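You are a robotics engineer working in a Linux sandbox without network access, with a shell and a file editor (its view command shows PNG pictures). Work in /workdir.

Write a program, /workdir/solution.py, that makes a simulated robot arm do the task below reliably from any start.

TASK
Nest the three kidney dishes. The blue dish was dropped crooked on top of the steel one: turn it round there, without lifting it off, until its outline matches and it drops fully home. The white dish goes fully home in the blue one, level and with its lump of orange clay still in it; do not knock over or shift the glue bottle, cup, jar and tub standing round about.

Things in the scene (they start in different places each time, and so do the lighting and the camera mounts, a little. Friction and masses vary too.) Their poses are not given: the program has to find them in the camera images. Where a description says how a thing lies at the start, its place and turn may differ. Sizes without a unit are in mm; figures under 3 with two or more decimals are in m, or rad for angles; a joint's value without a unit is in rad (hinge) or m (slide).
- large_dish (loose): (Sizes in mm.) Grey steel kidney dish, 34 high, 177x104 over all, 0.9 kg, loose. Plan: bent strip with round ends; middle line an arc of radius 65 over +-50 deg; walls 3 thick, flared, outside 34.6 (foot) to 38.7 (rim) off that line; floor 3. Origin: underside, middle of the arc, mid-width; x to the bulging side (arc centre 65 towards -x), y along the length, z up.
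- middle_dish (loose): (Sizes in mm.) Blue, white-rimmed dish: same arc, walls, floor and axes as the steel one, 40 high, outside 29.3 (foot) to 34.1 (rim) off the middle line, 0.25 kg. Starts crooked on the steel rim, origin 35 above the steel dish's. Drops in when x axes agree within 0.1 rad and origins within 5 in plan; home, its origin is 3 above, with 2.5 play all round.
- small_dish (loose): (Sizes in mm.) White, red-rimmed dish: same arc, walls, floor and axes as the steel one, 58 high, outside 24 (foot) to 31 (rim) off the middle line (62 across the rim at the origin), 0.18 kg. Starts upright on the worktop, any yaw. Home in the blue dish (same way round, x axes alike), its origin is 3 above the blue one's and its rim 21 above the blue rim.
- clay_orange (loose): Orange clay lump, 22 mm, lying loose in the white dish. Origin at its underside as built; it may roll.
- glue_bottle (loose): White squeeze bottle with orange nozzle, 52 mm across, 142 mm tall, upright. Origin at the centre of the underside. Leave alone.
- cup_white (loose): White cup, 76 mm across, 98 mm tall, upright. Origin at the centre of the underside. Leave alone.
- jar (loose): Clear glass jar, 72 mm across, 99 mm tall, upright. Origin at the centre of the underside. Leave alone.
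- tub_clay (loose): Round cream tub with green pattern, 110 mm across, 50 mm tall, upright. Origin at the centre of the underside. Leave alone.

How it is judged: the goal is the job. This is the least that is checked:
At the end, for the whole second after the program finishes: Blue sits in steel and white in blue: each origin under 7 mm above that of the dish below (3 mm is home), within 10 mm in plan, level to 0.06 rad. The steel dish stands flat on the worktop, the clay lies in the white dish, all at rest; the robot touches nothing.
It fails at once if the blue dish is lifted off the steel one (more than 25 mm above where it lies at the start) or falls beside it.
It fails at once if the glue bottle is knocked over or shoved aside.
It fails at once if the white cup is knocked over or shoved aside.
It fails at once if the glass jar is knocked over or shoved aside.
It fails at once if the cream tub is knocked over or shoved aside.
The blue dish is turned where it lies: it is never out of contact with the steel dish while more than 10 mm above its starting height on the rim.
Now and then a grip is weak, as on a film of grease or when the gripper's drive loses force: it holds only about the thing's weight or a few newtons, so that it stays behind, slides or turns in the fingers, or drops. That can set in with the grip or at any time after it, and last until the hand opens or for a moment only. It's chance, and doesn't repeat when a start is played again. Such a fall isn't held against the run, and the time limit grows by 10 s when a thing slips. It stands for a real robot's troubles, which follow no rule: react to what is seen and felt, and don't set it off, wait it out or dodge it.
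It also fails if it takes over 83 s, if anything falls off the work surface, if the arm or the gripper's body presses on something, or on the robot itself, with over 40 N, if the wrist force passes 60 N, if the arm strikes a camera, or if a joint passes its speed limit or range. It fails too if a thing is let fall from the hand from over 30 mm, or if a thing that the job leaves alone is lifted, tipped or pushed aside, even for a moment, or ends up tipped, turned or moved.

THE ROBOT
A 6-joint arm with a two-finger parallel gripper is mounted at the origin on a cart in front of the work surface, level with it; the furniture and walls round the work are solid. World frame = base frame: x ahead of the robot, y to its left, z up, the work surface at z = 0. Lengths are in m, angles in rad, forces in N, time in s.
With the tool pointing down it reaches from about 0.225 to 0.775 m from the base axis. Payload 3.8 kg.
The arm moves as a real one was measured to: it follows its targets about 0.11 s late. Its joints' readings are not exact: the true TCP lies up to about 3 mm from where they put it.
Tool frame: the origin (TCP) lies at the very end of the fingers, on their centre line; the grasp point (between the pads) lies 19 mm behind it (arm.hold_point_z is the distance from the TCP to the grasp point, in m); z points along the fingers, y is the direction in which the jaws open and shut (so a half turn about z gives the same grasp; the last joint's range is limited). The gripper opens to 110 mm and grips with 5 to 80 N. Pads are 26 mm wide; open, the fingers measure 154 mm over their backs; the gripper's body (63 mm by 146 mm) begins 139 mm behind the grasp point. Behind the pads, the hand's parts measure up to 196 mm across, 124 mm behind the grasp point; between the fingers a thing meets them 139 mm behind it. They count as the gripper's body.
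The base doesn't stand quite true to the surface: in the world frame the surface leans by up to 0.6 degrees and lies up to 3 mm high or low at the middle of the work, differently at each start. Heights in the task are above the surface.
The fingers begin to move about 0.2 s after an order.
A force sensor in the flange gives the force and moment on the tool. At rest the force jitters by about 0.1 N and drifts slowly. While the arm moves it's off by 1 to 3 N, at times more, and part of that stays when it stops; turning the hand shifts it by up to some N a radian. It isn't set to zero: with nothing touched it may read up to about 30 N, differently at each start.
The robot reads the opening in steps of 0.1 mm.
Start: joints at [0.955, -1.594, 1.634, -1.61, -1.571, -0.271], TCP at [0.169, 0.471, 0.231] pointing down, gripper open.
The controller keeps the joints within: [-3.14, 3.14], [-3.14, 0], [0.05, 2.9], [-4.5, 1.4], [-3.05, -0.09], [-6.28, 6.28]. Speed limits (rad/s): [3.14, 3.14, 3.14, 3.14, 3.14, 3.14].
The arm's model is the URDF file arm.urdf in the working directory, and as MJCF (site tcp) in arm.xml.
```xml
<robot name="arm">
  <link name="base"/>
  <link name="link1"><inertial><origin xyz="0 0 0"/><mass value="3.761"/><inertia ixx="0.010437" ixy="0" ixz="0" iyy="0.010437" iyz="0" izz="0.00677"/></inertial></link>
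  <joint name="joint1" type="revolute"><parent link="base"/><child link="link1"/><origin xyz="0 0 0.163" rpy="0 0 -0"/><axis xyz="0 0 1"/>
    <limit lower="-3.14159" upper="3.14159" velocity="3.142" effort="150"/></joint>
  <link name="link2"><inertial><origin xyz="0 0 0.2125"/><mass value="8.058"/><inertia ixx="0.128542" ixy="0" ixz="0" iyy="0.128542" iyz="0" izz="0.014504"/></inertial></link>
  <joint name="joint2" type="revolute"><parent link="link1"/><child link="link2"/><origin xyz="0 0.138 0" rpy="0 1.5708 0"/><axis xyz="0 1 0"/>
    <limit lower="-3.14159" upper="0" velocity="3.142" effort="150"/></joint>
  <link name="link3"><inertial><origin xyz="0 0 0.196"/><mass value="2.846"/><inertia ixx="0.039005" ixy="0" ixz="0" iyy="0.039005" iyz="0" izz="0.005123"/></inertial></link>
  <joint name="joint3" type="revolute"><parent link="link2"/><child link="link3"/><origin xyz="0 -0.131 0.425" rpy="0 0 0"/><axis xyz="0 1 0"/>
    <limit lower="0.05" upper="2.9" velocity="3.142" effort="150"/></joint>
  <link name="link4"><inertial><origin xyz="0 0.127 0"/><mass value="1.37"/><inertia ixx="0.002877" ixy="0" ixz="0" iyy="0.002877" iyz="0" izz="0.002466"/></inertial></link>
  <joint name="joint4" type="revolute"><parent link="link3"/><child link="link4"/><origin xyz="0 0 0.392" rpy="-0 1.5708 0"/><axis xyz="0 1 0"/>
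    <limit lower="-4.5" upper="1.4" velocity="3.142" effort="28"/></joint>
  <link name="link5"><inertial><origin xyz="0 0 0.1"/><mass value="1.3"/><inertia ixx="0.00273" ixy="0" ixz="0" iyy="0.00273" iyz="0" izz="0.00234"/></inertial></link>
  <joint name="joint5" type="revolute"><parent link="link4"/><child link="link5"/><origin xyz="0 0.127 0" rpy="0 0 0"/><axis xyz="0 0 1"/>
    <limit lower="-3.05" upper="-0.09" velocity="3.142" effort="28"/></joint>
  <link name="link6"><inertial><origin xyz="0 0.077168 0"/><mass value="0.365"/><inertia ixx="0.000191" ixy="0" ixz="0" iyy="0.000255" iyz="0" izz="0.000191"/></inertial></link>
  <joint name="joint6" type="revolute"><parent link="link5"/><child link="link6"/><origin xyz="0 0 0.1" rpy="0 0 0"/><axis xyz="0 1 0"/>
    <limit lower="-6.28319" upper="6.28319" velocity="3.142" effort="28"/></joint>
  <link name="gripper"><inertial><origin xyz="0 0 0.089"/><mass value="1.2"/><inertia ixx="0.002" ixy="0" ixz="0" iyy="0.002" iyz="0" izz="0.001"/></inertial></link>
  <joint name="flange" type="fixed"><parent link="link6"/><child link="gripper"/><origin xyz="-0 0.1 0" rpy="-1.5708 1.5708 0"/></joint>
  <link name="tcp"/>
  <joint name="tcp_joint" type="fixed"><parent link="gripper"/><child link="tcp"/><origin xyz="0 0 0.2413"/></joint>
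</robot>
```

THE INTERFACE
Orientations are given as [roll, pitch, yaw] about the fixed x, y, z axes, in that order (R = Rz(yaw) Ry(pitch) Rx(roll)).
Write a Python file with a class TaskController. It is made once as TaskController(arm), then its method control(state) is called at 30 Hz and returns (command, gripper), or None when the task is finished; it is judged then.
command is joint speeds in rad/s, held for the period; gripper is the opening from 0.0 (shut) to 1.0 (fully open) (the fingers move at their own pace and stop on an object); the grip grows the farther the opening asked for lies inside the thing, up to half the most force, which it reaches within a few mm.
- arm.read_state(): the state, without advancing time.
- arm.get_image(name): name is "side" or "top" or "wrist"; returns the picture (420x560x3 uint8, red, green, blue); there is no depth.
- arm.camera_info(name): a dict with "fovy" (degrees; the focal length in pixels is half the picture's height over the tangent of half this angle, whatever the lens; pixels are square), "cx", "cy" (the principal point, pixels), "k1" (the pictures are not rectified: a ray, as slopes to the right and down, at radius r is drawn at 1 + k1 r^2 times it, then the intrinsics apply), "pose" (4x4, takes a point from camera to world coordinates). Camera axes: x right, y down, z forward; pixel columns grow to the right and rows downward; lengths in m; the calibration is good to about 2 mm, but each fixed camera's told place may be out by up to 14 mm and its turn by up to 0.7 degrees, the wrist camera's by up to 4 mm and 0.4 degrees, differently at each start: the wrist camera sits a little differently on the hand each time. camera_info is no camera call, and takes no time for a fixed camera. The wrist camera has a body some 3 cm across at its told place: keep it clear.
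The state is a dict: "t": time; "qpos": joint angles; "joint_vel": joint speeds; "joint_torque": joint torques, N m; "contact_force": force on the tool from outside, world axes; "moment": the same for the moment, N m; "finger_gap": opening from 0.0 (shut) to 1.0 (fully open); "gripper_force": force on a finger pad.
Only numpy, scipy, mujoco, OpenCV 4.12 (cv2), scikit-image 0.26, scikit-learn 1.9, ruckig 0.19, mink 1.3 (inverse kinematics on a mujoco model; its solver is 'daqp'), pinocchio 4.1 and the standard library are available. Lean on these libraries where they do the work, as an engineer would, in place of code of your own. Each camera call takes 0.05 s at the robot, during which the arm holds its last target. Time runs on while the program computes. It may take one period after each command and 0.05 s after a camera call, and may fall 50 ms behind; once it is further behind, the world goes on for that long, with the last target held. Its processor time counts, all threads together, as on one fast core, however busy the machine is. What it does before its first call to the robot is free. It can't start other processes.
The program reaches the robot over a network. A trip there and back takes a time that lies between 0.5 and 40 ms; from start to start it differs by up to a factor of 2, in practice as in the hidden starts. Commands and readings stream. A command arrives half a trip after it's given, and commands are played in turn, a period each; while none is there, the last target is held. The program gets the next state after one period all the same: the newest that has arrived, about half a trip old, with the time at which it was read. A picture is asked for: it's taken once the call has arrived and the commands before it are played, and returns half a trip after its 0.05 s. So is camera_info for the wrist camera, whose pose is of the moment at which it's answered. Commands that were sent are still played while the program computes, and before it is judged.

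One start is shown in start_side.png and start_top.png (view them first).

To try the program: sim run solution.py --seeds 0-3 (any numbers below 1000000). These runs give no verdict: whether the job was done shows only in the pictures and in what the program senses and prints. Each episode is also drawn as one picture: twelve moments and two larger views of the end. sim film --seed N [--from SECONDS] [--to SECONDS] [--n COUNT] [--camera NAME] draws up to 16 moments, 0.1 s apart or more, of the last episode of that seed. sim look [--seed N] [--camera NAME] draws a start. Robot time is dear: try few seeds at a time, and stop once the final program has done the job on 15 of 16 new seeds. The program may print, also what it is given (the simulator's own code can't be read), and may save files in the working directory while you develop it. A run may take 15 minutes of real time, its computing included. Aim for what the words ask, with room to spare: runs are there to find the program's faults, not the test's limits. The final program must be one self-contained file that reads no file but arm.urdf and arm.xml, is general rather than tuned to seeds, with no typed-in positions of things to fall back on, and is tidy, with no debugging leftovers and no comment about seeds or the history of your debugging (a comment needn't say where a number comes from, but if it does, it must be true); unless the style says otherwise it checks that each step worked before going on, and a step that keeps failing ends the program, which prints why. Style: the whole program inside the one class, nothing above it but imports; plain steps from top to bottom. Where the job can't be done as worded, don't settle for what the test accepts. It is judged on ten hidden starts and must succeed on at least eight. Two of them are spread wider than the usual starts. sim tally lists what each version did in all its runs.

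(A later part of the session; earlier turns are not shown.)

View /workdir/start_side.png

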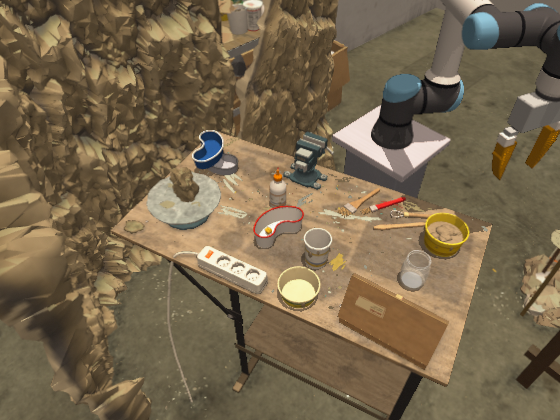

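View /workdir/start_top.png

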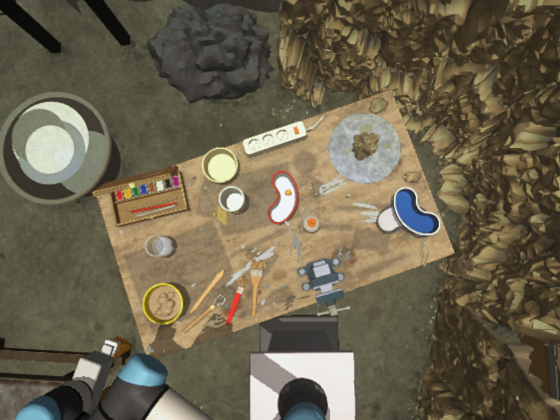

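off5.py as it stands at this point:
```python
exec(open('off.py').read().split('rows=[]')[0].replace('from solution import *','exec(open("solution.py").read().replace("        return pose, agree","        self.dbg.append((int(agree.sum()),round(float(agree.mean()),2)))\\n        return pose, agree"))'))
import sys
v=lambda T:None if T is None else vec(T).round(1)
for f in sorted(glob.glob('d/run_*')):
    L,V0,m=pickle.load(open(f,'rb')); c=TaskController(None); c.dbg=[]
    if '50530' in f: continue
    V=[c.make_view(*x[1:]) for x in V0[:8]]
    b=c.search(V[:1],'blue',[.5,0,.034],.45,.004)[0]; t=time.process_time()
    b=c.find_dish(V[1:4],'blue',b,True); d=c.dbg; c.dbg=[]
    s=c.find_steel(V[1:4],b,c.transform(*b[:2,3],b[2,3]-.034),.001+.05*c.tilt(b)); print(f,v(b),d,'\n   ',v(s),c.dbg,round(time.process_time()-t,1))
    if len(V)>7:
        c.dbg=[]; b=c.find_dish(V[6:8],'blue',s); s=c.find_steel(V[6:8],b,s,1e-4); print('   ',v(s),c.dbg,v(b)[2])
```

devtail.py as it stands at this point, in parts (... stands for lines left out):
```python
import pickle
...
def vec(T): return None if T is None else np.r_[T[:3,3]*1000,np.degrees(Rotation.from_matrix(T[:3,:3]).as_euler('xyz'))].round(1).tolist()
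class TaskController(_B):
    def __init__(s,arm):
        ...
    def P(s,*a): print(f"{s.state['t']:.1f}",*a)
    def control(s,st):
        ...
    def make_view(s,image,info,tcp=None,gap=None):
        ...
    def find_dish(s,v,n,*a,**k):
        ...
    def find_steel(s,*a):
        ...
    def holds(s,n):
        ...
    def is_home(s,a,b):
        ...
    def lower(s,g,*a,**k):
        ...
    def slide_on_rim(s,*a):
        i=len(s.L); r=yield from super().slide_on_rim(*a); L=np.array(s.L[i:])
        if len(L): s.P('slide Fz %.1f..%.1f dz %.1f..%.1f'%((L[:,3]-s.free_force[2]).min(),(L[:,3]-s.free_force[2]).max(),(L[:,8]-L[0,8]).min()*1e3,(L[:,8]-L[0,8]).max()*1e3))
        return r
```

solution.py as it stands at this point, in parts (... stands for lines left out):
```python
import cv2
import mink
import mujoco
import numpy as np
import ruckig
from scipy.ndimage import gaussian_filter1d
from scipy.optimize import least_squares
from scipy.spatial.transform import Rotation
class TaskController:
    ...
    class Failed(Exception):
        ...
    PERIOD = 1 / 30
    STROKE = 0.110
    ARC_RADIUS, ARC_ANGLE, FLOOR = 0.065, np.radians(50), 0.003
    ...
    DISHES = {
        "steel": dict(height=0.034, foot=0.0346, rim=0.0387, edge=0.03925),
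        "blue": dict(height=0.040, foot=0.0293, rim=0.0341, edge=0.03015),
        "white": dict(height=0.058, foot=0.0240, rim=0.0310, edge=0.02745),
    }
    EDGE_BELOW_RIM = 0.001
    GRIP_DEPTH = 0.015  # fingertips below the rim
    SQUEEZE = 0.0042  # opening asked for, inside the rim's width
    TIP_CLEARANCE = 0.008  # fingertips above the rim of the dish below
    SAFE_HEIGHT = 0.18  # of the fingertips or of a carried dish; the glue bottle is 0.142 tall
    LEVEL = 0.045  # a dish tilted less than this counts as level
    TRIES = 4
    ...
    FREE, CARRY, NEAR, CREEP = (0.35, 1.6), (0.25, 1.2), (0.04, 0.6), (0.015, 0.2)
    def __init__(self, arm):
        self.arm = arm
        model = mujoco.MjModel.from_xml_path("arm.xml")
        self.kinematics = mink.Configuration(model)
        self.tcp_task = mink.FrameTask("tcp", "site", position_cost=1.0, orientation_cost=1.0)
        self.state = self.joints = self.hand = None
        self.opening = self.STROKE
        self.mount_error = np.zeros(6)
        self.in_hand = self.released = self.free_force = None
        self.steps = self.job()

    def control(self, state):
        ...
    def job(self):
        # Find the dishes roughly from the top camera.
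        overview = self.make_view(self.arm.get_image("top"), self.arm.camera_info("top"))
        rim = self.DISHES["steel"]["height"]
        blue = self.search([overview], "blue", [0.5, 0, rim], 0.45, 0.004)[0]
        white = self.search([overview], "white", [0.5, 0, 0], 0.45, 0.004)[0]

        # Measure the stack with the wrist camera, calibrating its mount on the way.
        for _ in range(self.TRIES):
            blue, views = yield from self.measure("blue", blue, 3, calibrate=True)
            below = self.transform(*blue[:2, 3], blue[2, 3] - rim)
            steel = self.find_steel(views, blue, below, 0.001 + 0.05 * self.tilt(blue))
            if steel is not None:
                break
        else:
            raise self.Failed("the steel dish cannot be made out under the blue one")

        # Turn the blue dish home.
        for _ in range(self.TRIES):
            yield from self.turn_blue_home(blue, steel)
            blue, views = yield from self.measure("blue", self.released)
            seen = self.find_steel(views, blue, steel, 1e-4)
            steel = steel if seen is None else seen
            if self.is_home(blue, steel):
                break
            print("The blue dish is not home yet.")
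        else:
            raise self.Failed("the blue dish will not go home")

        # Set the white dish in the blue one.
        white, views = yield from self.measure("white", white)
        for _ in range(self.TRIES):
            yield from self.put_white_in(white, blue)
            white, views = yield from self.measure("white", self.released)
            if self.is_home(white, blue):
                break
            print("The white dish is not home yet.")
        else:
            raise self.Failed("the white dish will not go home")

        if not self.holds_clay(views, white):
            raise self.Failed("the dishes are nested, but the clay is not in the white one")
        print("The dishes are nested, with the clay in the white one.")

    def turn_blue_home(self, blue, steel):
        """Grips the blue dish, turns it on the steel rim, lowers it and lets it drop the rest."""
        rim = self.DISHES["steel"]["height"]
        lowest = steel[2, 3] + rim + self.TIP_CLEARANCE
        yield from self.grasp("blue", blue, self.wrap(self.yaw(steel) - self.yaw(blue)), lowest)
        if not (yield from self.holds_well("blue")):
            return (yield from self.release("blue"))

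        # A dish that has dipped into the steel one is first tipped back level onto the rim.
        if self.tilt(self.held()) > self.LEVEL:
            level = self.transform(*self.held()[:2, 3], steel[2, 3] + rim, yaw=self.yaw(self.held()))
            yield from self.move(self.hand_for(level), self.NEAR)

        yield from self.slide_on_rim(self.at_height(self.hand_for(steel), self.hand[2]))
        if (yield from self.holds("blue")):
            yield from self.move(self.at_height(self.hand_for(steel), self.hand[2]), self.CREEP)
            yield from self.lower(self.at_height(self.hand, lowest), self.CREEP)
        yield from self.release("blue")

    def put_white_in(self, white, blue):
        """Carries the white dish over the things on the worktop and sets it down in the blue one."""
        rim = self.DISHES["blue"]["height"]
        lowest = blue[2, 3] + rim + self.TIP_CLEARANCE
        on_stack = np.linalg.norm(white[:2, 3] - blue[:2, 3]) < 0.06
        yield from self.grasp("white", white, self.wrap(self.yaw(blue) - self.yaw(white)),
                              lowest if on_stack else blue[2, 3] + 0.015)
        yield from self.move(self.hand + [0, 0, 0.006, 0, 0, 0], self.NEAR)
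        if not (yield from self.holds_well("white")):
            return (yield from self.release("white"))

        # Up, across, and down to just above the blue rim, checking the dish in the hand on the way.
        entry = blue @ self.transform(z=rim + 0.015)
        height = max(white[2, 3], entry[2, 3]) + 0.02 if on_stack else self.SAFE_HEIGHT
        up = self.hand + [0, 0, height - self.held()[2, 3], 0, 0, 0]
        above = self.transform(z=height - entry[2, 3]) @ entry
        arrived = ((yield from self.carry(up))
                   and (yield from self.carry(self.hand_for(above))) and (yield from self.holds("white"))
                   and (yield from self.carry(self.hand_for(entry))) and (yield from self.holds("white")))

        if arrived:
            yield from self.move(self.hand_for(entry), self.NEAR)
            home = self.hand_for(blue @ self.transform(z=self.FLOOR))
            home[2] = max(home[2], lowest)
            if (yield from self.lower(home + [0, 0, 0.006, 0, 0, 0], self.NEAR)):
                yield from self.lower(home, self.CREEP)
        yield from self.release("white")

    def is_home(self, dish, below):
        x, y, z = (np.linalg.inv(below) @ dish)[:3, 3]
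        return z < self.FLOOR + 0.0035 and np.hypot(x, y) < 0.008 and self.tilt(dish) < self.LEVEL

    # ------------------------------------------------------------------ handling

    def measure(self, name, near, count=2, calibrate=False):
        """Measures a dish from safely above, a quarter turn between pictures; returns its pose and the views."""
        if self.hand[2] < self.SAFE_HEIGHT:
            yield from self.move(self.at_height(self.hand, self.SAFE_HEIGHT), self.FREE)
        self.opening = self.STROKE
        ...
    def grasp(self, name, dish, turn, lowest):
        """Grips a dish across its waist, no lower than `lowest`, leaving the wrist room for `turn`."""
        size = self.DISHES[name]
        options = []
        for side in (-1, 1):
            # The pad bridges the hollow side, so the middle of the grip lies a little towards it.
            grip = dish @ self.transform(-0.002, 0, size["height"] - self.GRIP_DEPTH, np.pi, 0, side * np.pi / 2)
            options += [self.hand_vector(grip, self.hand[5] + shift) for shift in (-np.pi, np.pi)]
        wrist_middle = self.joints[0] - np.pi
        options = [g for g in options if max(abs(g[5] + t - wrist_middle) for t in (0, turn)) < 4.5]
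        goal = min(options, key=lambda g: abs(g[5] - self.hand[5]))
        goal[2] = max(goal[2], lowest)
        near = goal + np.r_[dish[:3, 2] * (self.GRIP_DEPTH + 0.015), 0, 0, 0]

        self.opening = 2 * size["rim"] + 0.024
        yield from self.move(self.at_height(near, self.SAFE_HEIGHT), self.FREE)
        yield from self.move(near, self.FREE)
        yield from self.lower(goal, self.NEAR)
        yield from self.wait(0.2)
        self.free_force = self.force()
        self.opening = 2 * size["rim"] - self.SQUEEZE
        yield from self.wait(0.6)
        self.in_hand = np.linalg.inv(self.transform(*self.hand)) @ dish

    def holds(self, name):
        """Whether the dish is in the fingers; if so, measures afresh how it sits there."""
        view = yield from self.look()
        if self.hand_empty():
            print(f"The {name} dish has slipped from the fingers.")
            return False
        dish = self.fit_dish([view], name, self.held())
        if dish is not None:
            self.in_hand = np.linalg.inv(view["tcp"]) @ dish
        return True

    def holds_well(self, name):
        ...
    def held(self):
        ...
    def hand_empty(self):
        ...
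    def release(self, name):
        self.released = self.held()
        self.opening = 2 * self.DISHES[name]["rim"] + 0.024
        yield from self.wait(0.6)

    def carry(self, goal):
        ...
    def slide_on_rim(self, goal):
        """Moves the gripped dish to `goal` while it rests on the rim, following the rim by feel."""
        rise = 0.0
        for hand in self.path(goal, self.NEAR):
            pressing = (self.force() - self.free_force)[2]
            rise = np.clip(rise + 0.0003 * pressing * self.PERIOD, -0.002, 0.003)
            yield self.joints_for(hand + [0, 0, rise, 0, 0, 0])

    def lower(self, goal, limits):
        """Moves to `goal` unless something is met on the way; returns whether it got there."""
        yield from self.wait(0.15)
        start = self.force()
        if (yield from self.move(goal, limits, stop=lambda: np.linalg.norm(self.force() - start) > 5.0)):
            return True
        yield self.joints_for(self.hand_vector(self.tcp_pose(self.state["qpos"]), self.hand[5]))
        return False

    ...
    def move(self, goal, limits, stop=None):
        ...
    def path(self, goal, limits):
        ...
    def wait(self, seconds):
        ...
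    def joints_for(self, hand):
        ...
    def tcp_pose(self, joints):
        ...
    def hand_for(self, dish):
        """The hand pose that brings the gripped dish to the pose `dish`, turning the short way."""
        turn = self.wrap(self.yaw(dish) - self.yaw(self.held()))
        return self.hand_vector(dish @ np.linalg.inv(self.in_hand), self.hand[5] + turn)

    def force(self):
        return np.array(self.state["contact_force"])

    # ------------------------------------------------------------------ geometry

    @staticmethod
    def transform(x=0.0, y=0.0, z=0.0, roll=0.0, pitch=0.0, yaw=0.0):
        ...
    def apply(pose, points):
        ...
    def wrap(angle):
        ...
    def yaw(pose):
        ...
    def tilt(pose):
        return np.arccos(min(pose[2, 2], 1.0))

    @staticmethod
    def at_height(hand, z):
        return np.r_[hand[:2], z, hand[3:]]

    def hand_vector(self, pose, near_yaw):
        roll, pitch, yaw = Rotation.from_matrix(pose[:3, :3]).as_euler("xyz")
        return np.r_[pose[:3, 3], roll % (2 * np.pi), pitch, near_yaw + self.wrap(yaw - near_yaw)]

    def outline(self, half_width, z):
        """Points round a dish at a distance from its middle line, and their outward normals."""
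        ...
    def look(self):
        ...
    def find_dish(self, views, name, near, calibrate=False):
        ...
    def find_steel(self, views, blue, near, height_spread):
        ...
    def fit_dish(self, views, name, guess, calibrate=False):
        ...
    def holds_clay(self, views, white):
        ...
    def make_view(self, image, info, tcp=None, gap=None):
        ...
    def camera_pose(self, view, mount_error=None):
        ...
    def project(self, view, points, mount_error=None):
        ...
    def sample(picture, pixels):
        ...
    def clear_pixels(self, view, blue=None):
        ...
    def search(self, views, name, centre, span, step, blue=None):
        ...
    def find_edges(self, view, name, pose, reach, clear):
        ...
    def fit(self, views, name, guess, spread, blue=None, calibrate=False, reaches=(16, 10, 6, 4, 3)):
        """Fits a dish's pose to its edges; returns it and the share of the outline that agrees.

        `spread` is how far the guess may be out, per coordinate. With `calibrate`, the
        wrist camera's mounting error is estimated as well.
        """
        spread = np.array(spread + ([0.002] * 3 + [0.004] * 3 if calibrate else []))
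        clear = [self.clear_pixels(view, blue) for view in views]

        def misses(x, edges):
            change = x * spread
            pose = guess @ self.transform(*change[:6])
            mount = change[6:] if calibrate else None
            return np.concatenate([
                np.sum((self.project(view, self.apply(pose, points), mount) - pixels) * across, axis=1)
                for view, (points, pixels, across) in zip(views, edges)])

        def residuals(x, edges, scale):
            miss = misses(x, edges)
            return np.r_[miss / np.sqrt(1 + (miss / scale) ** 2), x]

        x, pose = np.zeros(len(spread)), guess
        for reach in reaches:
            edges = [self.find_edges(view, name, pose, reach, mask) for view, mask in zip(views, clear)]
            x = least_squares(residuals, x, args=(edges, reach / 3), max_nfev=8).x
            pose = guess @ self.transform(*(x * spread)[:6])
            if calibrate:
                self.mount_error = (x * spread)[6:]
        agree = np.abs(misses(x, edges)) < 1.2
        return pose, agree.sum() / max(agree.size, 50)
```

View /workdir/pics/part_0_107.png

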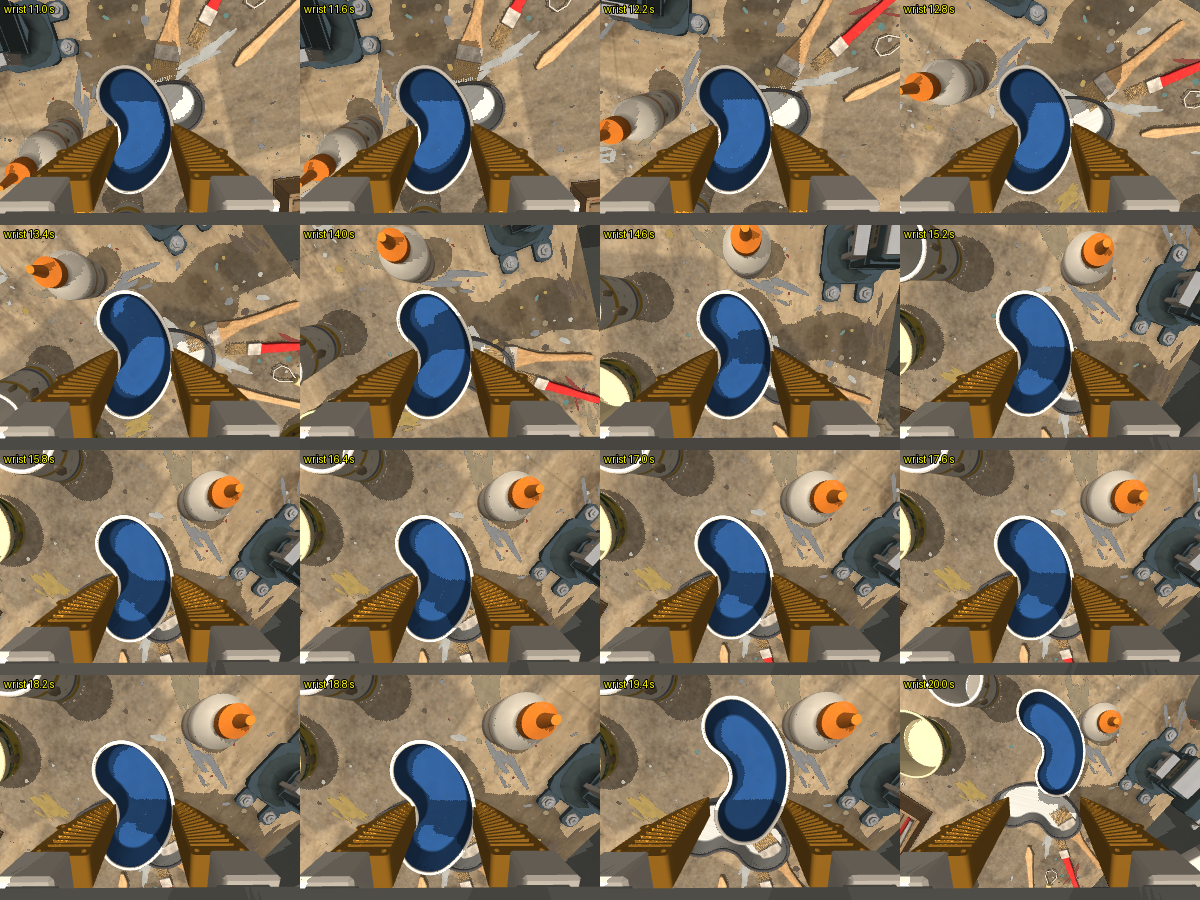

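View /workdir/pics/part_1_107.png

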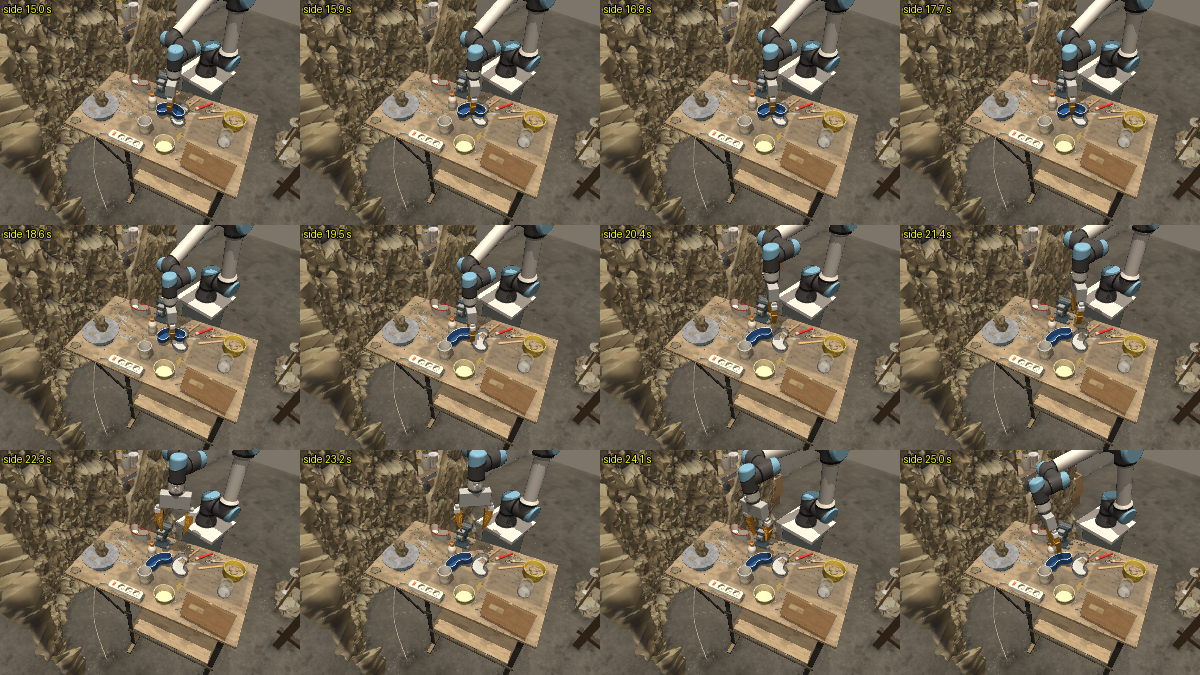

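```bash
cd /workdir; cat > t2.py <<'E'

class TaskController(TaskController):
    def slide_on_rim(s,g):
        yield from super().slide_on_rim(g)
        yield from s.look()
        raise s.Failed('test')
E
cat solution.py devtail.py t2.py > dev.py; sim run dev.py --seeds 107 | tee /tmp/o; cat > sl.py <<'E'
import sys,pickle,numpy as np
np.set_printoptions(precision=1,suppress=True,linewidth=150)
L,V,m=pickle.load(open(f'd/run_{sys.argv[1]}.pk','rb')); a=V[4][0]; b=V[5][0]
L=L[(L[:,0]>a-.3)&(L[:,0]<b)]
for r in L[:len(L)//4*4].reshape(-1,4,L.shape[1]).mean(1):
    c,s=np.cos(r[11]),np.sin(r[11]); R=np.array([[c,s,0],[-s,c,0],[0,0,1]])
    print(np.r_[r[0],np.degrees(r[11]),r[8]*1e3,r[4:6]],'F',R@r[1:4],'Mx10',(R@r[12:15]*10).round(2).tolist())
E
python sl.py $(grep tag /tmp/o | awk '{print $2}'); echo; python sl.py 6453
```

```text
seed 107: ran (17.46 s, 0.45 s of it while the program computed)
  peaks (forces smoothed over 0.04 s; joint_speed as a share of its limit): {'wrist_N': 3.74, 'joint_speed': 0.52}
  printed:
    6.2 find blue [497.3, 111.4, 31.4, 0.0, -0.0, 94.2]
    6.2 steel [493.3, 103.1, -3.1, 0.0, -0.0, -129.2]
    11.1 held blue True [0.5, -2.4, 26.6, -180.0, -0.0, -90.4] gap 64.8 F 37.4
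    15.7 slide Fz -1.2..1.7 dz -0.2..0.1
    Stopped: test
    tag 55872
seed 107 drawn, picture: /workdir/pics/film_27_107.png
1 run
[  10.9 -355.8   56.4   64.8   37.4] F [-0.5  8.1  2.1] Mx10 [-0.23, 0.62, -3.48]
[  11.  -355.8   56.4   64.8   37.4] F [-0.5  8.1  2. ] Mx10 [-0.22, 0.59, -3.47]
[  11.2 -355.7   56.4   64.8   37.4] F [-0.5  8.   1.9] Mx10 [-0.27, 0.57, -3.43]
[  11.4 -354.6   56.4   64.8   37.3] F [-0.1  7.7  1.8] Mx10 [-1.2, 0.71, -3.59]
[  11.5 -351.8   56.4   64.8   37.3] F [0.1 7.6 2.1] Mx10 [-1.8, 1.09, -3.58]
[  11.6 -347.6   56.4   64.8   37.3] F [0.3 7.  1.8] Mx10 [-4.19, 2.39, -4.05]
[  11.8 -343.    56.4   64.8   37.3] F [0.3 6.7 1.1] Mx10 [-5.76, 2.56, -4.28]
[  11.9 -338.5   56.4   64.8   37.2] F [0.9 6.7 1. ] Mx10 [-5.93, 2.11, -4.16]
[  12.1 -333.9   56.4   64.8   37.2] F [0.7 6.7 0.6] Mx10 [-6.07, 1.97, -4.16]
[  12.2 -329.3   56.4   64.8   37.2] F [1.4 7.  0.8] Mx10 [-6.0, 2.01, -3.98]
[  12.3 -324.8   56.3   64.8   37.2] F [2.2 7.1 0.9] Mx10 [-6.05, 2.21, -3.92]
[  12.4 -320.2   56.3   64.8   37.2] F [2.2 6.7 0.9] Mx10 [-6.14, 2.37, -3.71]
[  12.6 -315.7   56.3   64.8   37.2] F [2.6 6.5 0.9] Mx10 [-6.24, 2.61, -3.55]
[  12.7 -311.1   56.3   64.8   37.2] F [3.3 6.3 0.9] Mx10 [-6.3, 2.84, -3.36]
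[  12.8 -306.5   56.3   64.8   37.2] F [3.3 6.3 1.2] Mx10 [-6.27, 2.92, -3.13]
[  13.  -302.    56.2   64.8   37.2] F [3.6 6.5 1.4] Mx10 [-6.4, 3.2, -3.2]
[  13.1 -297.4   56.2   64.8   37.2] F [4.2 6.3 1.5] Mx10 [-6.45, 3.41, -3.0]
[  13.2 -292.8   56.2   64.8   37.2] F [4.7 5.9 1.5] Mx10 [-6.45, 3.62, -2.68]
[  13.4 -288.3   56.2   64.8   37.2] F [4.5 5.8 1.7] Mx10 [-6.53, 3.85, -2.57]
[  13.5 -283.7   56.3   64.8   37.2] F [4.9 5.8 1.6] Mx10 [-6.54, 4.12, -2.35]
[  13.6 -279.2   56.3   64.8   37.2] F [4.9 5.2 1.4] Mx10 [-6.49, 4.23, -2.2]
[  13.8 -274.6   56.3   64.8   37.2] F [5.2 4.4 1.3] Mx10 [-6.49, 4.52, -1.84]
[  13.9 -270.    56.2   64.8   37.2] F [5.4 4.2 1.2] Mx10 [-6.41, 4.61, -1.61]
[  14.1 -265.5   56.2   64.8   37.2] F [5.3 3.9 1.1] Mx10 [-6.44, 4.93, -1.53]
[  14.2 -260.9   56.2   64.8   37.2] F [5.8 3.5 1.6] Mx10 [-6.5, 5.21, -1.34]
[  14.3 -256.3   56.2   64.8   37.2] F [5.5 3.3 1.6] Mx10 [-6.46, 5.37, -1.26]
[  14.4 -251.8   56.2   64.8   37.2] F [5.5 2.7 1.3] Mx10 [-6.2, 5.58, -0.96]
[  14.6 -247.2   56.2   64.8   37.2] F [6.1 2.  1.7] Mx10 [-5.99, 5.93, -0.63]
[  14.7 -242.6   56.3   64.8   37.2] F [5.9 1.9 1.9] Mx10 [-5.53, 6.28, -0.38]
[  14.8 -238.1   56.3   64.8   37.3] F [4.6 1.  1.7] Mx10 [-7.31, 12.26, -0.9]
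[  15.  -233.5   56.3   64.8   37.4] F [4.3 1.  2.2] Mx10 [-5.11, 12.42, -0.6]
[  15.1 -229.    56.3   64.8   37.4] F [4.  1.3 3. ] Mx10 [-2.47, 12.29, -0.13]
[  15.2 -224.6   56.4   64.8   37.5] F [3.8 1.7 2.7] Mx10 [0.07, 11.4, 0.39]
[  15.4 -221.3   56.4   64.8   37.5] F [4.  2.1 2.5] Mx10 [1.34, 10.91, 0.7]
[  15.5 -219.8   56.5   64.8   37.5] F [4.2 1.9 2.6] Mx10 [1.23, 9.66, 1.12]
[  15.6 -219.6   56.5   64.8   37.5] F [4.2 1.7 2.1] Mx10 [0.88, 8.51, 1.15]
[  15.8 -219.6   56.5   64.8   37.5] F [4.4 1.6 2. ] Mx10 [0.74, 8.28, 1.17]

[  10.9 -219.9   57.9   65.    37.8] F [  1.5 -11.    4.5] Mx10 [-0.9, 1.55, 2.93]
[  11.1 -219.9   57.9   65.    37.8] F [  1.6 -11.    4.5] Mx10 [-0.87, 1.56, 2.9]
[  11.2 -219.8   57.9   65.    37.8] F [  1.4 -10.9   4.5] Mx10 [-0.79, 1.54, 2.91]
[  11.4 -218.7   57.9   65.    37.7] F [  1.4 -10.7   4.7] Mx10 [0.46, 1.07, 2.58]
[  11.5 -215.8   57.9   65.    37.7] F [  0.5 -10.9   4.7] Mx10 [0.69, 0.91, 2.4]
[  11.6 -211.6   57.9   65.    37.7] F [  0.  -11.    4.7] Mx10 [0.73, 0.81, 2.39]
[  11.8 -207.    57.9   65.    37.7] F [ -0.7 -10.8   4.4] Mx10 [0.67, 0.69, 2.28]
[  11.9 -202.4   57.9   65.    37.7] F [ -1.4 -10.7   4.2] Mx10 [0.5, 0.57, 2.16]
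[  12.1 -197.9   57.8   65.    37.7] F [ -2.4 -10.4   4.7] Mx10 [1.09, 0.97, 1.9]
[  12.2 -193.3   57.9   65.    37.7] F [-3.2 -9.8  5.4] Mx10 [0.09, 1.71, 1.7]
[  12.3 -188.7   57.9   65.    37.7] F [-3.8 -9.5  5.1] Mx10 [0.09, 1.58, 1.42]
[  12.4 -184.1   57.9   65.    37.7] F [-3.7 -9.3  5.5] Mx10 [0.09, 1.57, 1.26]
[  12.6 -179.5   57.9   65.    37.7] F [-4.3 -9.4  4.8] Mx10 [0.21, 1.41, 1.15]
[  12.7 -175.    57.9   65.    37.7] F [-5.4 -8.7  4.7] Mx10 [0.2, 1.17, 0.82]
[  12.8 -170.4   57.9   65.    37.7] F [-5.6 -8.4  4.7] Mx10 [0.06, 0.67, 0.63]
[  13.  -165.8   57.9   65.    37.7] F [-5.8 -8.1  4.6] Mx10 [0.24, 0.36, 0.45]
[  13.1 -161.2   57.9   65.    37.7] F [-6.1 -7.8  4.4] Mx10 [0.36, 0.23, 0.28]
[  13.2 -156.7   57.9   65.    37.7] F [-6.4 -6.9  4.6] Mx10 [0.28, 0.19, 0.02]
[  13.4 -152.1   57.8   65.    37.7] F [-6.6 -6.5  4.3] Mx10 [0.45, 0.08, -0.19]
[  13.5 -147.5   57.8   65.    37.7] F [-7.1 -5.7  4.8] Mx10 [0.37, 0.19, -0.38]
[  13.6 -142.9   57.8   65.    37.7] F [-6.9 -5.1  4.6] Mx10 [0.5, 0.18, -0.55]
[  13.8 -138.3   57.8   65.    37.7] F [-7.3 -4.2  4.4] Mx10 [0.45, 0.18, -0.87]
[  13.9 -133.8   57.8   65.    37.7] F [-7.3 -3.7  4.8] Mx10 [0.47, 0.26, -1.06]
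[  14.1 -129.2   57.8   65.    37.7] F [-7.7 -3.1  4.5] Mx10 [0.71, 1.49, -1.29]
[  14.2 -124.6   57.8   65.    37.7] F [-7.7 -2.6  6.1] Mx10 [-0.53, 1.13, -1.48]
[  14.3 -120.    57.9   65.    37.7] F [-8.  -2.9  6.9] Mx10 [-1.37, 1.61, -1.59]
[  14.4 -115.5   58.    65.    37.7] F [-7.5 -1.8  6.3] Mx10 [-1.47, 1.58, -1.71]
[  14.6 -110.9   58.    65.    37.7] F [-7.7 -1.1  5.7] Mx10 [-1.55, 1.45, -1.87]
[  14.7 -106.3   58.1   65.    37.7] F [-7.6 -0.7  5.4] Mx10 [-1.62, 1.43, -1.97]
[  14.8 -101.7   58.1   65.    37.7] F [-7.3  0.2  5. ] Mx10 [-1.65, 1.39, -2.09]
[ 15.  -97.2  58.1  65.   37.7] F [-7.   0.7  4.8] Mx10 [-1.57, 1.33, -2.13]
[ 15.1 -92.6  58.1  65.   37.7] F [-6.5  1.7  4.9] Mx10 [-1.62, 1.32, -2.27]
[ 15.2 -88.   58.1  65.   37.7] F [-6.3  1.4  4.7] Mx10 [-1.61, 1.32, -2.21]
[ 15.4 -83.4  58.1  65.   37.7] F [-5.5  2.2  4.6] Mx10 [-1.47, 1.29, -2.22]
[ 15.5 -78.8  58.1  65.   37.7] F [-5.2  2.7  4.5] Mx10 [-1.46, 1.31, -2.18]
[ 15.6 -74.3  58.   65.   37.7] F [-4.5  2.9  4.2] Mx10 [-1.27, 1.07, -2.21]
[ 15.8 -69.7  58.   65.   37.7] F [-3.7  3.6  3.7] Mx10 [-1.08, 0.99, -2.08]
[ 15.9 -65.2  57.9  65.   37.7] F [-3.3  3.6  3.2] Mx10 [-0.81, 0.82, -1.89]
[ 16.  -61.5  57.9  65.   37.7] F [-2.7  3.9  2.4] Mx10 [-1.62, 0.59, -1.78]
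[ 16.2 -59.6  57.7  65.   37.7] F [-2.6  3.9  1.4] Mx10 [-2.12, 0.68, -1.64]
[ 16.3 -59.1  57.6  65.   37.7] F [-2.5  4.2  1.3] Mx10 [-2.21, 0.68, -1.61]
[ 16.4 -59.1  57.6  65.   37.7] F [-2.5  4.3  1.3] Mx10 [-2.22, 0.64, -1.7]
[ 16.6 -59.1  57.6  65.   37.7] F [-2.6  4.4  1.2] Mx10 [-2.25, 0.63, -1.73]
```

```bash
cd /workdir; cat > off7.py <<'E'
exec(open('off5.py').read().split('for f in sorted')[0])
for f in sorted(glob.glob('d/run_*')):
    L,V0,m=pickle.load(open(f,'rb')); c=TaskController(None); c.dbg=[]
    if len(V0)<6 or '50530' in f: continue
    V=[c.make_view(*x[1:]) for x in V0[:6]]
    b=c.search(V[:1],'blue',[.5,0,.034],.45,.004)[0]
    b=c.find_dish(V[1:4],'blue',b,True); bt=c.fit(V[1:4],'blue',b,[.02,.02,.02,.1,.1,.3])[0]
    s=c.find_steel(V[1:4],b,c.transform(*b[:2,3],b[2,3]-.034),.001+.05*c.tilt(b)); o=[f[6:-3],'tilt',v(bt)[3:5]]
    for k,g in ((4,b),(5,s@c.transform(z=.034))):
        h=c.fit_dish(V[k:k+1],'blue',g); c.dbg=[]
        r,a=c.fit(V[k:k+1],'steel',s,[.01,.01,1e-4,1e-4,1e-4,.1],h,reaches=(8,5,3)); o+=[v(np.linalg.inv(s)@r)[[0,1,5]],c.dbg]
    print(*o)
    i=(L[:,0]>V0[4][0])&(L[:,0]<V0[5][0]); r=L[i]; M=(r[:,12]+1j*r[:,13])*np.exp(-1j*r[:,11]); print('      max dM %.2f'%abs(M-M[0]).max())
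E
python off7.py
```

```text
1683 tilt [-0.8 -0.1] [ 1.  -0.9 -1.3] [(31, 1.0), (80, 1.0), (80, 1.0)] [-0.3 -0.6 -0.3] [(22, 1.0)]
      max dM 1.09
18977 tilt [-0.6 -1. ] [ 0.1 -0.2  0.1] [(20, 1.0), (77, 0.99), (76, 0.99)] [0.2 0.1 0.7] [(27, 1.0)]
      max dM 0.43
20967 tilt [-0.3 -0.2] [ 0.2 -0.1 -0.4] [(21, 1.0), (78, 1.0), (80, 1.0)] [0.9 0.3 0.5] [(26, 1.0)]
      max dM 0.37
25355 tilt [ 0.1 -0.6] [ 0.1  0.1 -0. ] [(37, 1.0), (79, 1.0), (79, 1.0)] [ 0.2 -0.3  0.6] [(25, 1.0)]
      max dM 0.24
29220 tilt [ 0.4 -0.3] [ 0.4 -0.   0.1] [(30, 1.0), (79, 1.0), (79, 1.0)] [ 0.5 -0.6 -0.6] [(27, 1.0)]
      max dM 0.65
32514 tilt [0.4 0.4] [ 0.2 -0.4 -0.2] [(37, 1.0), (76, 1.0), (77, 1.0)] [ 0.1 -0.3 -0.3] [(19, 1.0)]
      max dM 0.26
38362 tilt [0.7 0. ] [-0.3  0.3  0.1] [(29, 0.97), (76, 1.0), (76, 1.0)] [-0.3  0.3 -0.4] [(13, 1.0)]
      max dM 0.46
55872 tilt [ 0.7 -0.8] [-0.9  0.6  0.3] [(27, 1.0), (78, 1.0), (79, 1.0)] [ 0.  0. -0.] [(0, 0.0)]
      max dM 1.50
58425 tilt [ 4.5 -6. ] [-0.2 -1.1  0.1] [(20, 1.0), (76, 1.0), (76, 1.0)] [ 0.1 -0.1  0. ] [(25, 1.0)]
      max dM 0.37
63805 tilt [0.3 0.2] [-0.5 -0.1 -0.3] [(36, 1.0), (78, 1.0), (78, 1.0)] [-0.3 -0.3 -0.3] [(15, 1.0)]
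      max dM 0.26
6453 tilt [0.6 0.1] [1.1 0.6 1. ] [(28, 1.0), (76, 1.0), (75, 1.0)] [-0.2  0.7 -0.1] [(15, 1.0)]
      max dM 0.38
67456 tilt [-0.5 -0.1] [-0.6  0.4 -0.1] [(28, 1.0), (76, 1.0), (76, 1.0)] [-0.   0.3 -0.8] [(19, 1.0)]
      max dM 0.35
80833 tilt [ 0.5 -0.3] [-0.3 -0.1  0. ] [(35, 1.0), (76, 1.0), (75, 1.0)] [ 0.3  0.3 -0.7] [(18, 1.0)]
      max dM 0.34
90307 tilt [ 0.  -0.8] [ 0.1 -0.3 -0.1] [(27, 0.96), (78, 1.0), (78, 1.0)] [-0.  -0.4  0.3] [(25, 1.0)]
      max dM 0.38
97234 tilt [ 0.3 -0.2] [-0.  -0.1  0.2] [(23, 1.0), (79, 1.0), (80, 1.0)] [ 0.2 -0.2 -0.2] [(26, 1.0)]
      max dM 0.18
```

```bash
cd /workdir; python - <<'E'
s=open('solution.py').read()
a=s.index("    def turn_blue_home("); b=s.index("    def put_white_in(")
s=s[:a]+'''    def turn_blue_home(self, blue, steel):
        """Turns the blue dish on the steel rim, lowers it and lets it drop the last bit.

        The turn is made in stages, since the steel dish may be dragged along; returns its pose.
        """
        rim = self.DISHES["steel"]["height"]
        lowest = steel[2, 3] + rim + self.TIP_CLEARANCE
        yield from self.grasp("blue", blue, self.turn_between(blue, steel), lowest)
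        resting = self.force()[2], self.side_moment()
        snagged = False
        for _ in range(10):
            if not (yield from self.holds_well("blue")):
                break
            seen = self.find_steel([self.last_view], self.held(), steel, 1e-4)
            if seen is None and snagged:
                print("The steel dish is not where it was.")
                break
            if seen is not None and not self.lined_up(seen, steel, 0.0025, 0.035):
                print("The steel dish has shifted; following it.")
                steel = seen

            blue = self.held()
            if self.lined_up(blue, steel, 0.0015, 0.02) and self.tilt(blue) < self.LEVEL:
                break
            if self.tilt(blue) > self.LEVEL:
                # One end has dipped into the steel dish: tip it back onto the rim.
                level = self.transform(*blue[:2, 3], steel[2, 3] + rim, yaw=self.yaw(blue))
                yield from self.move(self.hand_for(level), self.NEAR)
            turn = self.turn_between(blue, steel)
            stages = max(np.ceil(abs(turn) / 0.8), 1)
            goal = self.hand_for(steel @ self.transform(yaw=turn / stages - turn))
            snagged = yield from self.slide_on_rim(self.at_height(goal, self.hand[2]), *resting)

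        if not self.hand_empty() and self.lined_up(self.held(), steel, 0.006, 0.12):
            yield from self.lower(self.at_height(self.hand, lowest), self.CREEP)
        yield from self.release("blue")
        return steel

'''+s[b:]
s=s.replace("            yield from self.turn_blue_home(blue, steel)\n","            steel = yield from self.turn_blue_home(blue, steel)\n")
s=s.replace('''            print("The blue dish is not home yet.")
''','''            if not self.lined_up(blue, steel, 0.06, np.pi):
                raise self.Failed("the blue dish has come off the steel one")
            print("The blue dish is not home yet.")
''')
s=s.replace("0.001 + 0.05 * self.tilt(blue)","1e-4 + 0.05 * self.tilt(blue)")
a=s.index("    def is_home("); b=s.index("    # ------------------------------------------------------------------ handling")
s=s[:a]+'''    def is_home(self, dish, below):
        return (dish[2, 3] - below[2, 3] < self.FLOOR + 0.004 and self.tilt(dish) < self.LEVEL
                and self.lined_up(dish, below, 0.008, 0.15))

'''+s[b:]
a=s.index("    def slide_on_rim("); b=s.index("    def lower(")
s=s[:a]+'''    def slide_on_rim(self, goal, resting_force, resting_moment):
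        """Slides the gripped dish to `goal`, resting lightly on the rim; returns whether it snagged.

        The hand follows the rim by feel, bearing about 1 N of the weight. On a snag, felt as
        a sideways moment at the wrist, it halts and eases the dish up over the edge.
        """
        snagged, rise = False, 0.0
        lowest, highest = self.grip_height - goal[2] + np.array([-0.0005, 0.003])
        for hand in self.path(goal, self.NEAR):
            pressing = self.force()[2] - resting_force + 1.0
            rise = np.clip(rise + 0.0003 * pressing * self.PERIOD, min(lowest, 0), max(highest, 0))
            yield self.joints_for(hand + [0, 0, rise, 0, 0, 0])
            while np.linalg.norm(self.side_moment() - resting_moment) > 0.35:
                snagged = True
                if rise >= highest:
                    break
                rise += 0.003 * self.PERIOD
                yield self.joints_for(hand + [0, 0, rise, 0, 0, 0])
        return snagged

'''+s[b:]
s=s.replace('''        yield from self.wait(0.2)
        self.free_force = self.force()
''','''        self.grip_height = self.hand[2]
''').replace("        yield from self.wait(0.6)\n        self.in_hand","        yield from self.wait(0.7)\n        self.in_hand")
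s=s.replace("self.in_hand = self.released = self.free_force = None","self.in_hand = self.grip_height = self.released = self.last_view = None")
s=s.replace("        view = yield from self.look()\n        if self.hand_empty","        view = self.last_view = yield from self.look()\n        if self.hand_empty")
s=s.replace("self.wrap(self.yaw(blue) - self.yaw(white))","self.turn_between(white, blue)").replace("turn = self.wrap(self.yaw(dish) - self.yaw(self.held()))","turn = self.turn_between(self.held(), dish)")
s=s.replace("on_stack = np.linalg.norm(white[:2, 3] - blue[:2, 3]) < 0.06","on_stack = self.lined_up(white, blue, 0.06, np.pi)")
s=s.replace('''        options = [g for g in options if max(abs(g[5] + t - wrist_middle) for t in (0, turn)) < 4.5]
''','''        turns = (0, turn) if abs(turn) < 2.9 else (-np.pi, np.pi)  # a half turn may go either way
        options = [g for g in options if all(abs(g[5] + t - wrist_middle) < 4.72 for t in turns)]
''')
s=s.replace('''    def hand_vector(''','''    def turn_between(self, pose, goal):
        return self.wrap(self.yaw(goal) - self.yaw(pose))

    def lined_up(self, pose, other, distance, angle):
        return np.linalg.norm(pose[:2, 3] - other[:2, 3]) < distance and abs(self.turn_between(pose, other)) <= angle

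    def hand_vector(''')
s=s.replace('''        return np.array(self.state["contact_force"])
''','''        return np.array(self.state["contact_force"])

    def side_moment(self):
        """The wrist's bending moment in tool axes, in which the sensor's offset stays nearly constant."""
        return (self.tcp_pose(self.state["qpos"])[:3, :3].T @ self.state["moment"])[:2]
''')
s=s.replace("max(agree.size, 50)",'max(agree.size, len(views) * (12 if name == "steel" else 40))')
open('solution.py','w').write(s)
s=open('devtail.py').read()
a=s.index("        if len(L): s.P('slide"); 
s=s[:a]+'''        if len(L):
            M=(L[:,12]+1j*L[:,13])*np.exp(-1j*L[:,11])
            s.P('slide snag',r,'Fz %.1f..%.1f dz %.1f..%.1f dM %.2f'%((L[:,3]-a[1]).min(),(L[:,3]-a[1]).max(),(L[:,8]-s.grip_height).min()*1e3,(L[:,8]-s.grip_height).max()*1e3,abs(M-M[0]).max()))
        return r
'''
open('devtail.py','w').write(s)
E
cat solution.py devtail.py > dev.py; sim run dev.py --seeds 107,5,12 | grep -v white
```

```text
seed 107: ran (47.14 s, 1.03 s of it while the program computed)
  peaks (forces smoothed over 0.04 s; joint_speed as a share of its limit): {'wrist_N': 3.67, 'joint_speed': 0.53}
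  printed:
    6.2 find blue [497.3, 111.4, 31.4, 0.0, -0.0, 94.2]
    6.2 steel [493.5, 103.1, -2.7, 0.0, -0.0, -129.1]
    10.8 held blue True [0.5, -2.4, 26.6, -180.0, -0.0, -90.4] gap 64.8 F 37.4
    10.8 steel [494.4, 103.4, -2.7, 0.0, -0.0, -128.8]
    13.2 slide snag True Fz -3.2..0.2 dz 0.0..1.0 dM 0.69
    13.5 held blue True [0.5, -2.4, 26.2, -180.0, -0.1, -90.3] gap 64.8 F 37.3
    13.5 steel [494.7, 103.8, -2.7, 0.0, -0.0, -127.3]
    15.5 slide snag False Fz -1.9..-0.9 dz 0.3..0.5 dM 0.08
    15.8 held blue True [0.6, -2.4, 25.9, -179.9, -0.1, -90.1] gap 64.8 F 37.3
    15.8 steel [493.4, 103.8, -2.7, 0.0, -0.0, -128.0]
    17.8 slide snag False Fz -3.0..0.2 dz 0.2..0.3 dM 0.21
    18.1 held blue True [0.5, -2.3, 26.5, -179.9, -0.1, -90.3] gap 64.8 F 37.3
    18.1 steel [493.5, 104.1, -2.7, 0.0, -0.0, -128.6]
    24.2 find blue [494.9, 105.4, 0.4, -0.0, -0.0, -128.1]
    24.2 steel [493.8, 104.0, -2.7, 0.0, -0.0, -128.0]
    24.2 home? [-1.8, 0.0, 3.1, -0.0, -0.0, -0.1]
    45.6 home? [-0.3, -0.3, 3.5, 0.0, 0.0, -0.3]
    tag 55872
seed 5: ran (53.37 s, 1.19 s of it while the program computed)
  peaks (forces smoothed over 0.04 s; joint_speed as a share of its limit): {'wrist_N': 2.91, 'joint_speed': 0.52}
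  printed:
    7.3 find blue [518.4, -303.3, 27.6, -0.0, 0.0, 167.9]
    7.3 steel [518.9, -305.3, -6.4, 0.0, -0.0, 5.0]
    11.2 held blue True [-0.8, -2.0, 24.5, -180.0, -0.0, -90.1] gap 65.0 F 37.7
    11.2 steel [519.6, -306.0, -6.4, 0.0, -0.0, 4.3]
    14.3 slide snag True Fz -3.5..0.5 dz 0.0..3.1 dM 0.51
    14.6 held blue True [-0.7, -1.9, 24.6, -180.0, -0.0, -90.0] gap 65.0 F 37.6
    14.6 steel [519.0, -305.7, -6.4, 0.0, -0.0, 5.1]
    16.8 slide snag True Fz -3.8..-2.5 dz 3.0..3.1 dM 0.39
    17.1 held blue True [-0.7, -1.8, 24.5, 180.0, -0.1, -90.0] gap 65.0 F 37.6
    17.1 steel [518.9, -305.6, -6.4, 0.0, -0.0, 4.9]
    19.5 slide snag True Fz -3.9..-2.3 dz 3.0..3.1 dM 0.42
    19.8 held blue True [-0.6, -1.8, 24.7, 179.9, -0.1, -90.1] gap 65.0 F 37.6
    19.8 steel [518.8, -305.8, -6.4, 0.0, -0.0, 4.9]
    22.5 slide snag True Fz -3.4..-2.0 dz 3.0..3.1 dM 0.38
    22.8 held blue True [-0.6, -1.9, 24.5, 179.9, -0.0, -90.0] gap 65.0 F 37.6
    22.8 steel [518.8, -306.0, -6.4, 0.0, -0.0, 4.7]
    29.1 find blue [517.4, -306.2, -3.1, 0.0, 0.0, 4.5]
    29.1 steel [518.6, -305.5, -6.4, 0.0, -0.0, 4.7]
    29.1 home? [-1.2, -0.5, 3.3, 0.0, 0.0, -0.2]
    51.8 home? [-0.8, 0.2, 4.4, -0.0, -0.0, -0.2]
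    tag 1683
seed 12: ran (50.52 s, 1.18 s of it while the program computed)
  peaks (forces smoothed over 0.04 s; joint_speed as a share of its limit): {'wrist_N': 2.94, 'joint_speed': 0.52}
  printed:
    6.5 find blue [636.1, 129.2, 37.2, 0.0, -0.0, -156.5]
    6.5 steel [648.2, 120.3, 3.2, -0.0, 0.0, -25.5]
    10.8 held blue True [-0.4, -2.1, 25.9, -180.0, -0.0, -90.3] gap 64.8 F 36.8
    10.8 steel [648.7, 120.0, 3.2, -0.0, -0.0, -25.6]
    12.8 slide snag False Fz -1.6..0.2 dz 0.0..0.1 dM 0.21
    13.1 held blue True [-0.5, -2.1, 26.0, -179.9, -0.0, -90.4] gap 64.8 F 36.8
    13.1 steel [648.3, 119.5, 3.2, -0.0, 0.0, -26.0]
    16.4 slide snag True Fz -3.3..-0.0 dz 0.1..3.1 dM 0.27
    16.6 held blue True [-0.5, -2.2, 26.0, -179.9, -0.0, -90.4] gap 64.8 F 36.7
    16.6 steel [648.7, 119.6, 3.2, 0.0, -0.0, -25.7]
    19.5 slide snag True Fz -3.4..-1.9 dz 3.0..3.1 dM 0.23
    19.8 held blue True [-0.5, -2.2, 25.8, -179.8, -0.0, -90.4] gap 64.8 F 36.7
    19.8 steel [648.2, 119.4, 3.2, -0.0, 0.0, -26.5]
    26.1 find blue [646.7, 120.3, 6.9, -0.0, -0.0, -25.9]
    26.1 steel [648.1, 120.0, 3.2, -0.0, 0.0, -25.9]
    26.1 home? [-1.4, -0.4, 3.7, -0.0, -0.0, 0.1]
    48.9 home? [-1.4, 0.0, 3.1, 0.0, -0.0, -0.0]
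    tag 29220
seed 5 drawn, picture: /workdir/pics/film_30_5.png
seed 12 drawn, picture: /workdir/pics/film_30_12.png
seed 107 drawn, picture: /workdir/pics/film_30_107.png
3 run
```

```bash
cd /workdir; python - <<'E'
import pickle,numpy as np
np.set_printoptions(precision=2,suppress=True,linewidth=170)
for t in ('1683','29220','55872'):
    L,V,m=pickle.load(open(f'd/run_{t}.pk','rb')); i=np.argmax(L[:,5]>5)-5; j=i+30+np.argmax(L[i+30:,5]<.1)+12
    r=L[i:j]; M=(r[:,12]+1j*r[:,13])*np.exp(-1j*r[:,11]); M-=M[0]
    print(t); print(' dM',abs(M)[::12]); print(' dz',(r[::12,8]-r[0,8]).clip(-9e-3)*1e3); print(' Fz',(r[::12,3]-r[0,3]))
E
```

```text
1683
 dM [0.   0.2  0.21 0.05 0.12 0.16 0.25 0.28 0.34 0.34 0.35 0.37 0.5  0.57 0.69 0.69 0.67 0.74 0.85 0.88 0.95 0.94 0.98 0.98 1.03 1.06 1.09 1.1  1.09 1.1  1.09 1.1  1.1
 1.09 1.11 1.12]
 dz [ 0.    0.    0.01  0.11  0.23  0.67  1.54  2.74  3.08  3.08  3.08  3.09  3.07  3.05  3.05  3.05  3.    3.03  3.03  3.03  3.03  3.03  3.01  2.99  2.99  3.    3.01  3.01
  3.01  3.01  2.79 -1.8  -7.76 -9.   -9.   -9.  ]
 Fz [ 0.    0.48  0.49 -0.78 -0.29 -1.13 -2.62 -2.69 -2.86 -2.46 -2.5  -2.82 -3.07 -2.54 -2.85 -2.66 -2.42 -2.86 -2.73 -2.93 -2.73 -2.46 -2.6  -2.86 -2.93 -2.18 -2.9  -2.65
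 -3.   -2.65 -2.6  -2.75 -2.49 -2.38 -2.75 -0.38]
29220
 dM [0.   0.13 0.14 0.06 0.13 0.18 0.2  0.21 0.21 0.29 0.37 0.37 0.35 0.37 0.39 0.41 0.41 0.43 0.46 0.49 0.52 0.53 0.54 0.55 0.54 0.54 0.53 0.52 0.53 0.55]
 dz [ 0.    0.    0.01  0.08  0.12  0.12  0.12  0.12  0.12  0.16  0.57  1.19  2.39  2.99  2.98  3.    2.99  2.98  2.98  2.98  2.98  2.98  2.99  3.09  1.57 -4.22 -9.   -9.
 -9.   -9.  ]
 Fz [ 0.    0.1   0.22 -0.32 -1.03 -1.18 -1.38 -0.77 -0.74 -0.55 -1.43 -2.39 -3.01 -2.3  -2.71 -2.36 -2.42 -2.71 -3.29 -2.55 -2.69 -2.76 -2.18 -2.51 -2.41 -2.53 -2.34 -2.06
 -2.49 -0.12]
55872
 dM [0.   0.15 0.15 0.06 0.2  0.01 0.06 0.1  0.1  0.1  0.13 0.13 0.07 0.05 0.05 0.09 0.12 0.15 0.15 0.16 0.15 0.15 0.08 0.47 0.15]
 dz [ 0.    0.    0.01  0.07  0.96  0.77  0.64  0.53  0.51  0.45  0.39  0.36  0.33  0.3   0.26  0.25  0.26  0.32  0.21  0.21 -2.19 -8.16 -9.   -9.   -9.  ]
 Fz [ 0.    0.34  0.18  0.21 -1.77 -2.41 -1.74 -0.97 -0.91 -1.36 -0.67 -0.99 -0.43 -1.19 -1.09 -0.77 -0.05  0.3  -2.24 -2.69 -2.27 -1.96 -2.21 -1.48  0.59]
```

```bash
cd /workdir; python - <<'E'
s=open('solution.py').read()
a=s.index("    def slide_on_rim("); b=s.index("    def lower(")
s=s[:a]+'''    def slide_on_rim(self, goal, resting_force):
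        """Slides the gripped dish to `goal`, resting lightly on the rim; returns whether it snagged.

        The hand follows the rim by feel, bearing about 1 N of the weight. A snag is felt as a jump
        in the wrist's bending moment (whose reading also drifts as the hand turns); the hand then
        halts and eases the dish over the edge.
        """
        snagged, rise, usual = False, 0.0, self.side_moment()
        lowest, highest = self.grip_height - goal[2] + np.array([-0.0005, 0.003])
        for hand in self.path(goal, self.NEAR):
            pressing = self.force()[2] - resting_force + 1.0
            rise = np.clip(rise + 0.0005 * pressing * self.PERIOD, min(lowest, 0), max(highest, 0))
            yield self.joints_for(hand + [0, 0, rise, 0, 0, 0])
            while np.linalg.norm(self.side_moment() - usual) > 0.28:
                snagged = True
                if rise >= highest:
                    break
                rise += 0.003 * self.PERIOD
                yield self.joints_for(hand + [0, 0, rise, 0, 0, 0])
            usual += (self.side_moment() - usual) * self.PERIOD / 0.5
        return snagged

'''+s[b:]
s=s.replace("resting = self.force()[2], self.side_moment()","resting_force = self.force()[2]").replace("*resting)","resting_force)")
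s=s.replace("in tool axes, in which the sensor's offset stays nearly constant.","in tool axes.")
open('solution.py','w').write(s)
E
cat solution.py devtail.py > dev.py; sim run dev.py --seeds 107,5,12 | grep -E "seed|slide|home|nested|Stop|The"
```

```text
seed 107: ran (47.53 s, 1.32 s of it while the program computed)
    13.3 slide snag True Fz -3.4..0.1 dz 0.0..1.1 dM 0.69
    15.6 slide snag False Fz -1.6..-0.6 dz 0.1..0.2 dM 0.09
    17.9 slide snag False Fz -3.5..-0.0 dz -0.1..0.2 dM 0.26
    24.3 home? [-1.6, 0.1, 3.1, -0.0, -0.0, -0.4]
    45.9 home? [-0.7, -0.4, 3.4, 0.0, 0.0, 0.0]
    The dishes are nested, with the clay in the white one.
seed 5: ran (51.5 s, 1.12 s of it while the program computed)
    13.7 slide snag True Fz -3.8..0.4 dz 0.0..1.6 dM 1.07
    15.8 slide snag False Fz -3.8..-0.6 dz 0.7..1.5 dM 0.44
    18.0 slide snag False Fz -1.8..-0.0 dz 0.7..0.8 dM 0.38
    20.9 slide snag True Fz -3.7..-0.0 dz 0.7..3.1 dM 0.57
    27.5 home? [-1.3, -0.2, 3.5, 0.0, 0.0, -0.1]
    49.9 home? [-0.7, 0.1, 4.2, -0.0, -0.0, -0.1]
    The dishes are nested, with the clay in the white one.
seed 12: ran (47.67 s, 0.76 s of it while the program computed)
    12.7 slide snag False Fz -1.8..0.1 dz 0.0..0.1 dM 0.21
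    14.9 slide snag False Fz -1.7..-0.1 dz 0.1..0.2 dM 0.30
    17.1 slide snag False Fz -3.2..-0.4 dz -0.3..0.2 dM 0.30
    23.4 home? [-1.4, -0.4, 3.7, -0.0, -0.0, 0.2]
    46.1 home? [-1.4, 0.0, 3.0, -0.0, -0.0, 0.0]
    The dishes are nested, with the clay in the white one.
seed 5 drawn, picture: /workdir/pics/film_33_5.png
seed 12 drawn, picture: /workdir/pics/film_33_12.png
seed 107 drawn, picture: /workdir/pics/film_33_107.png
```

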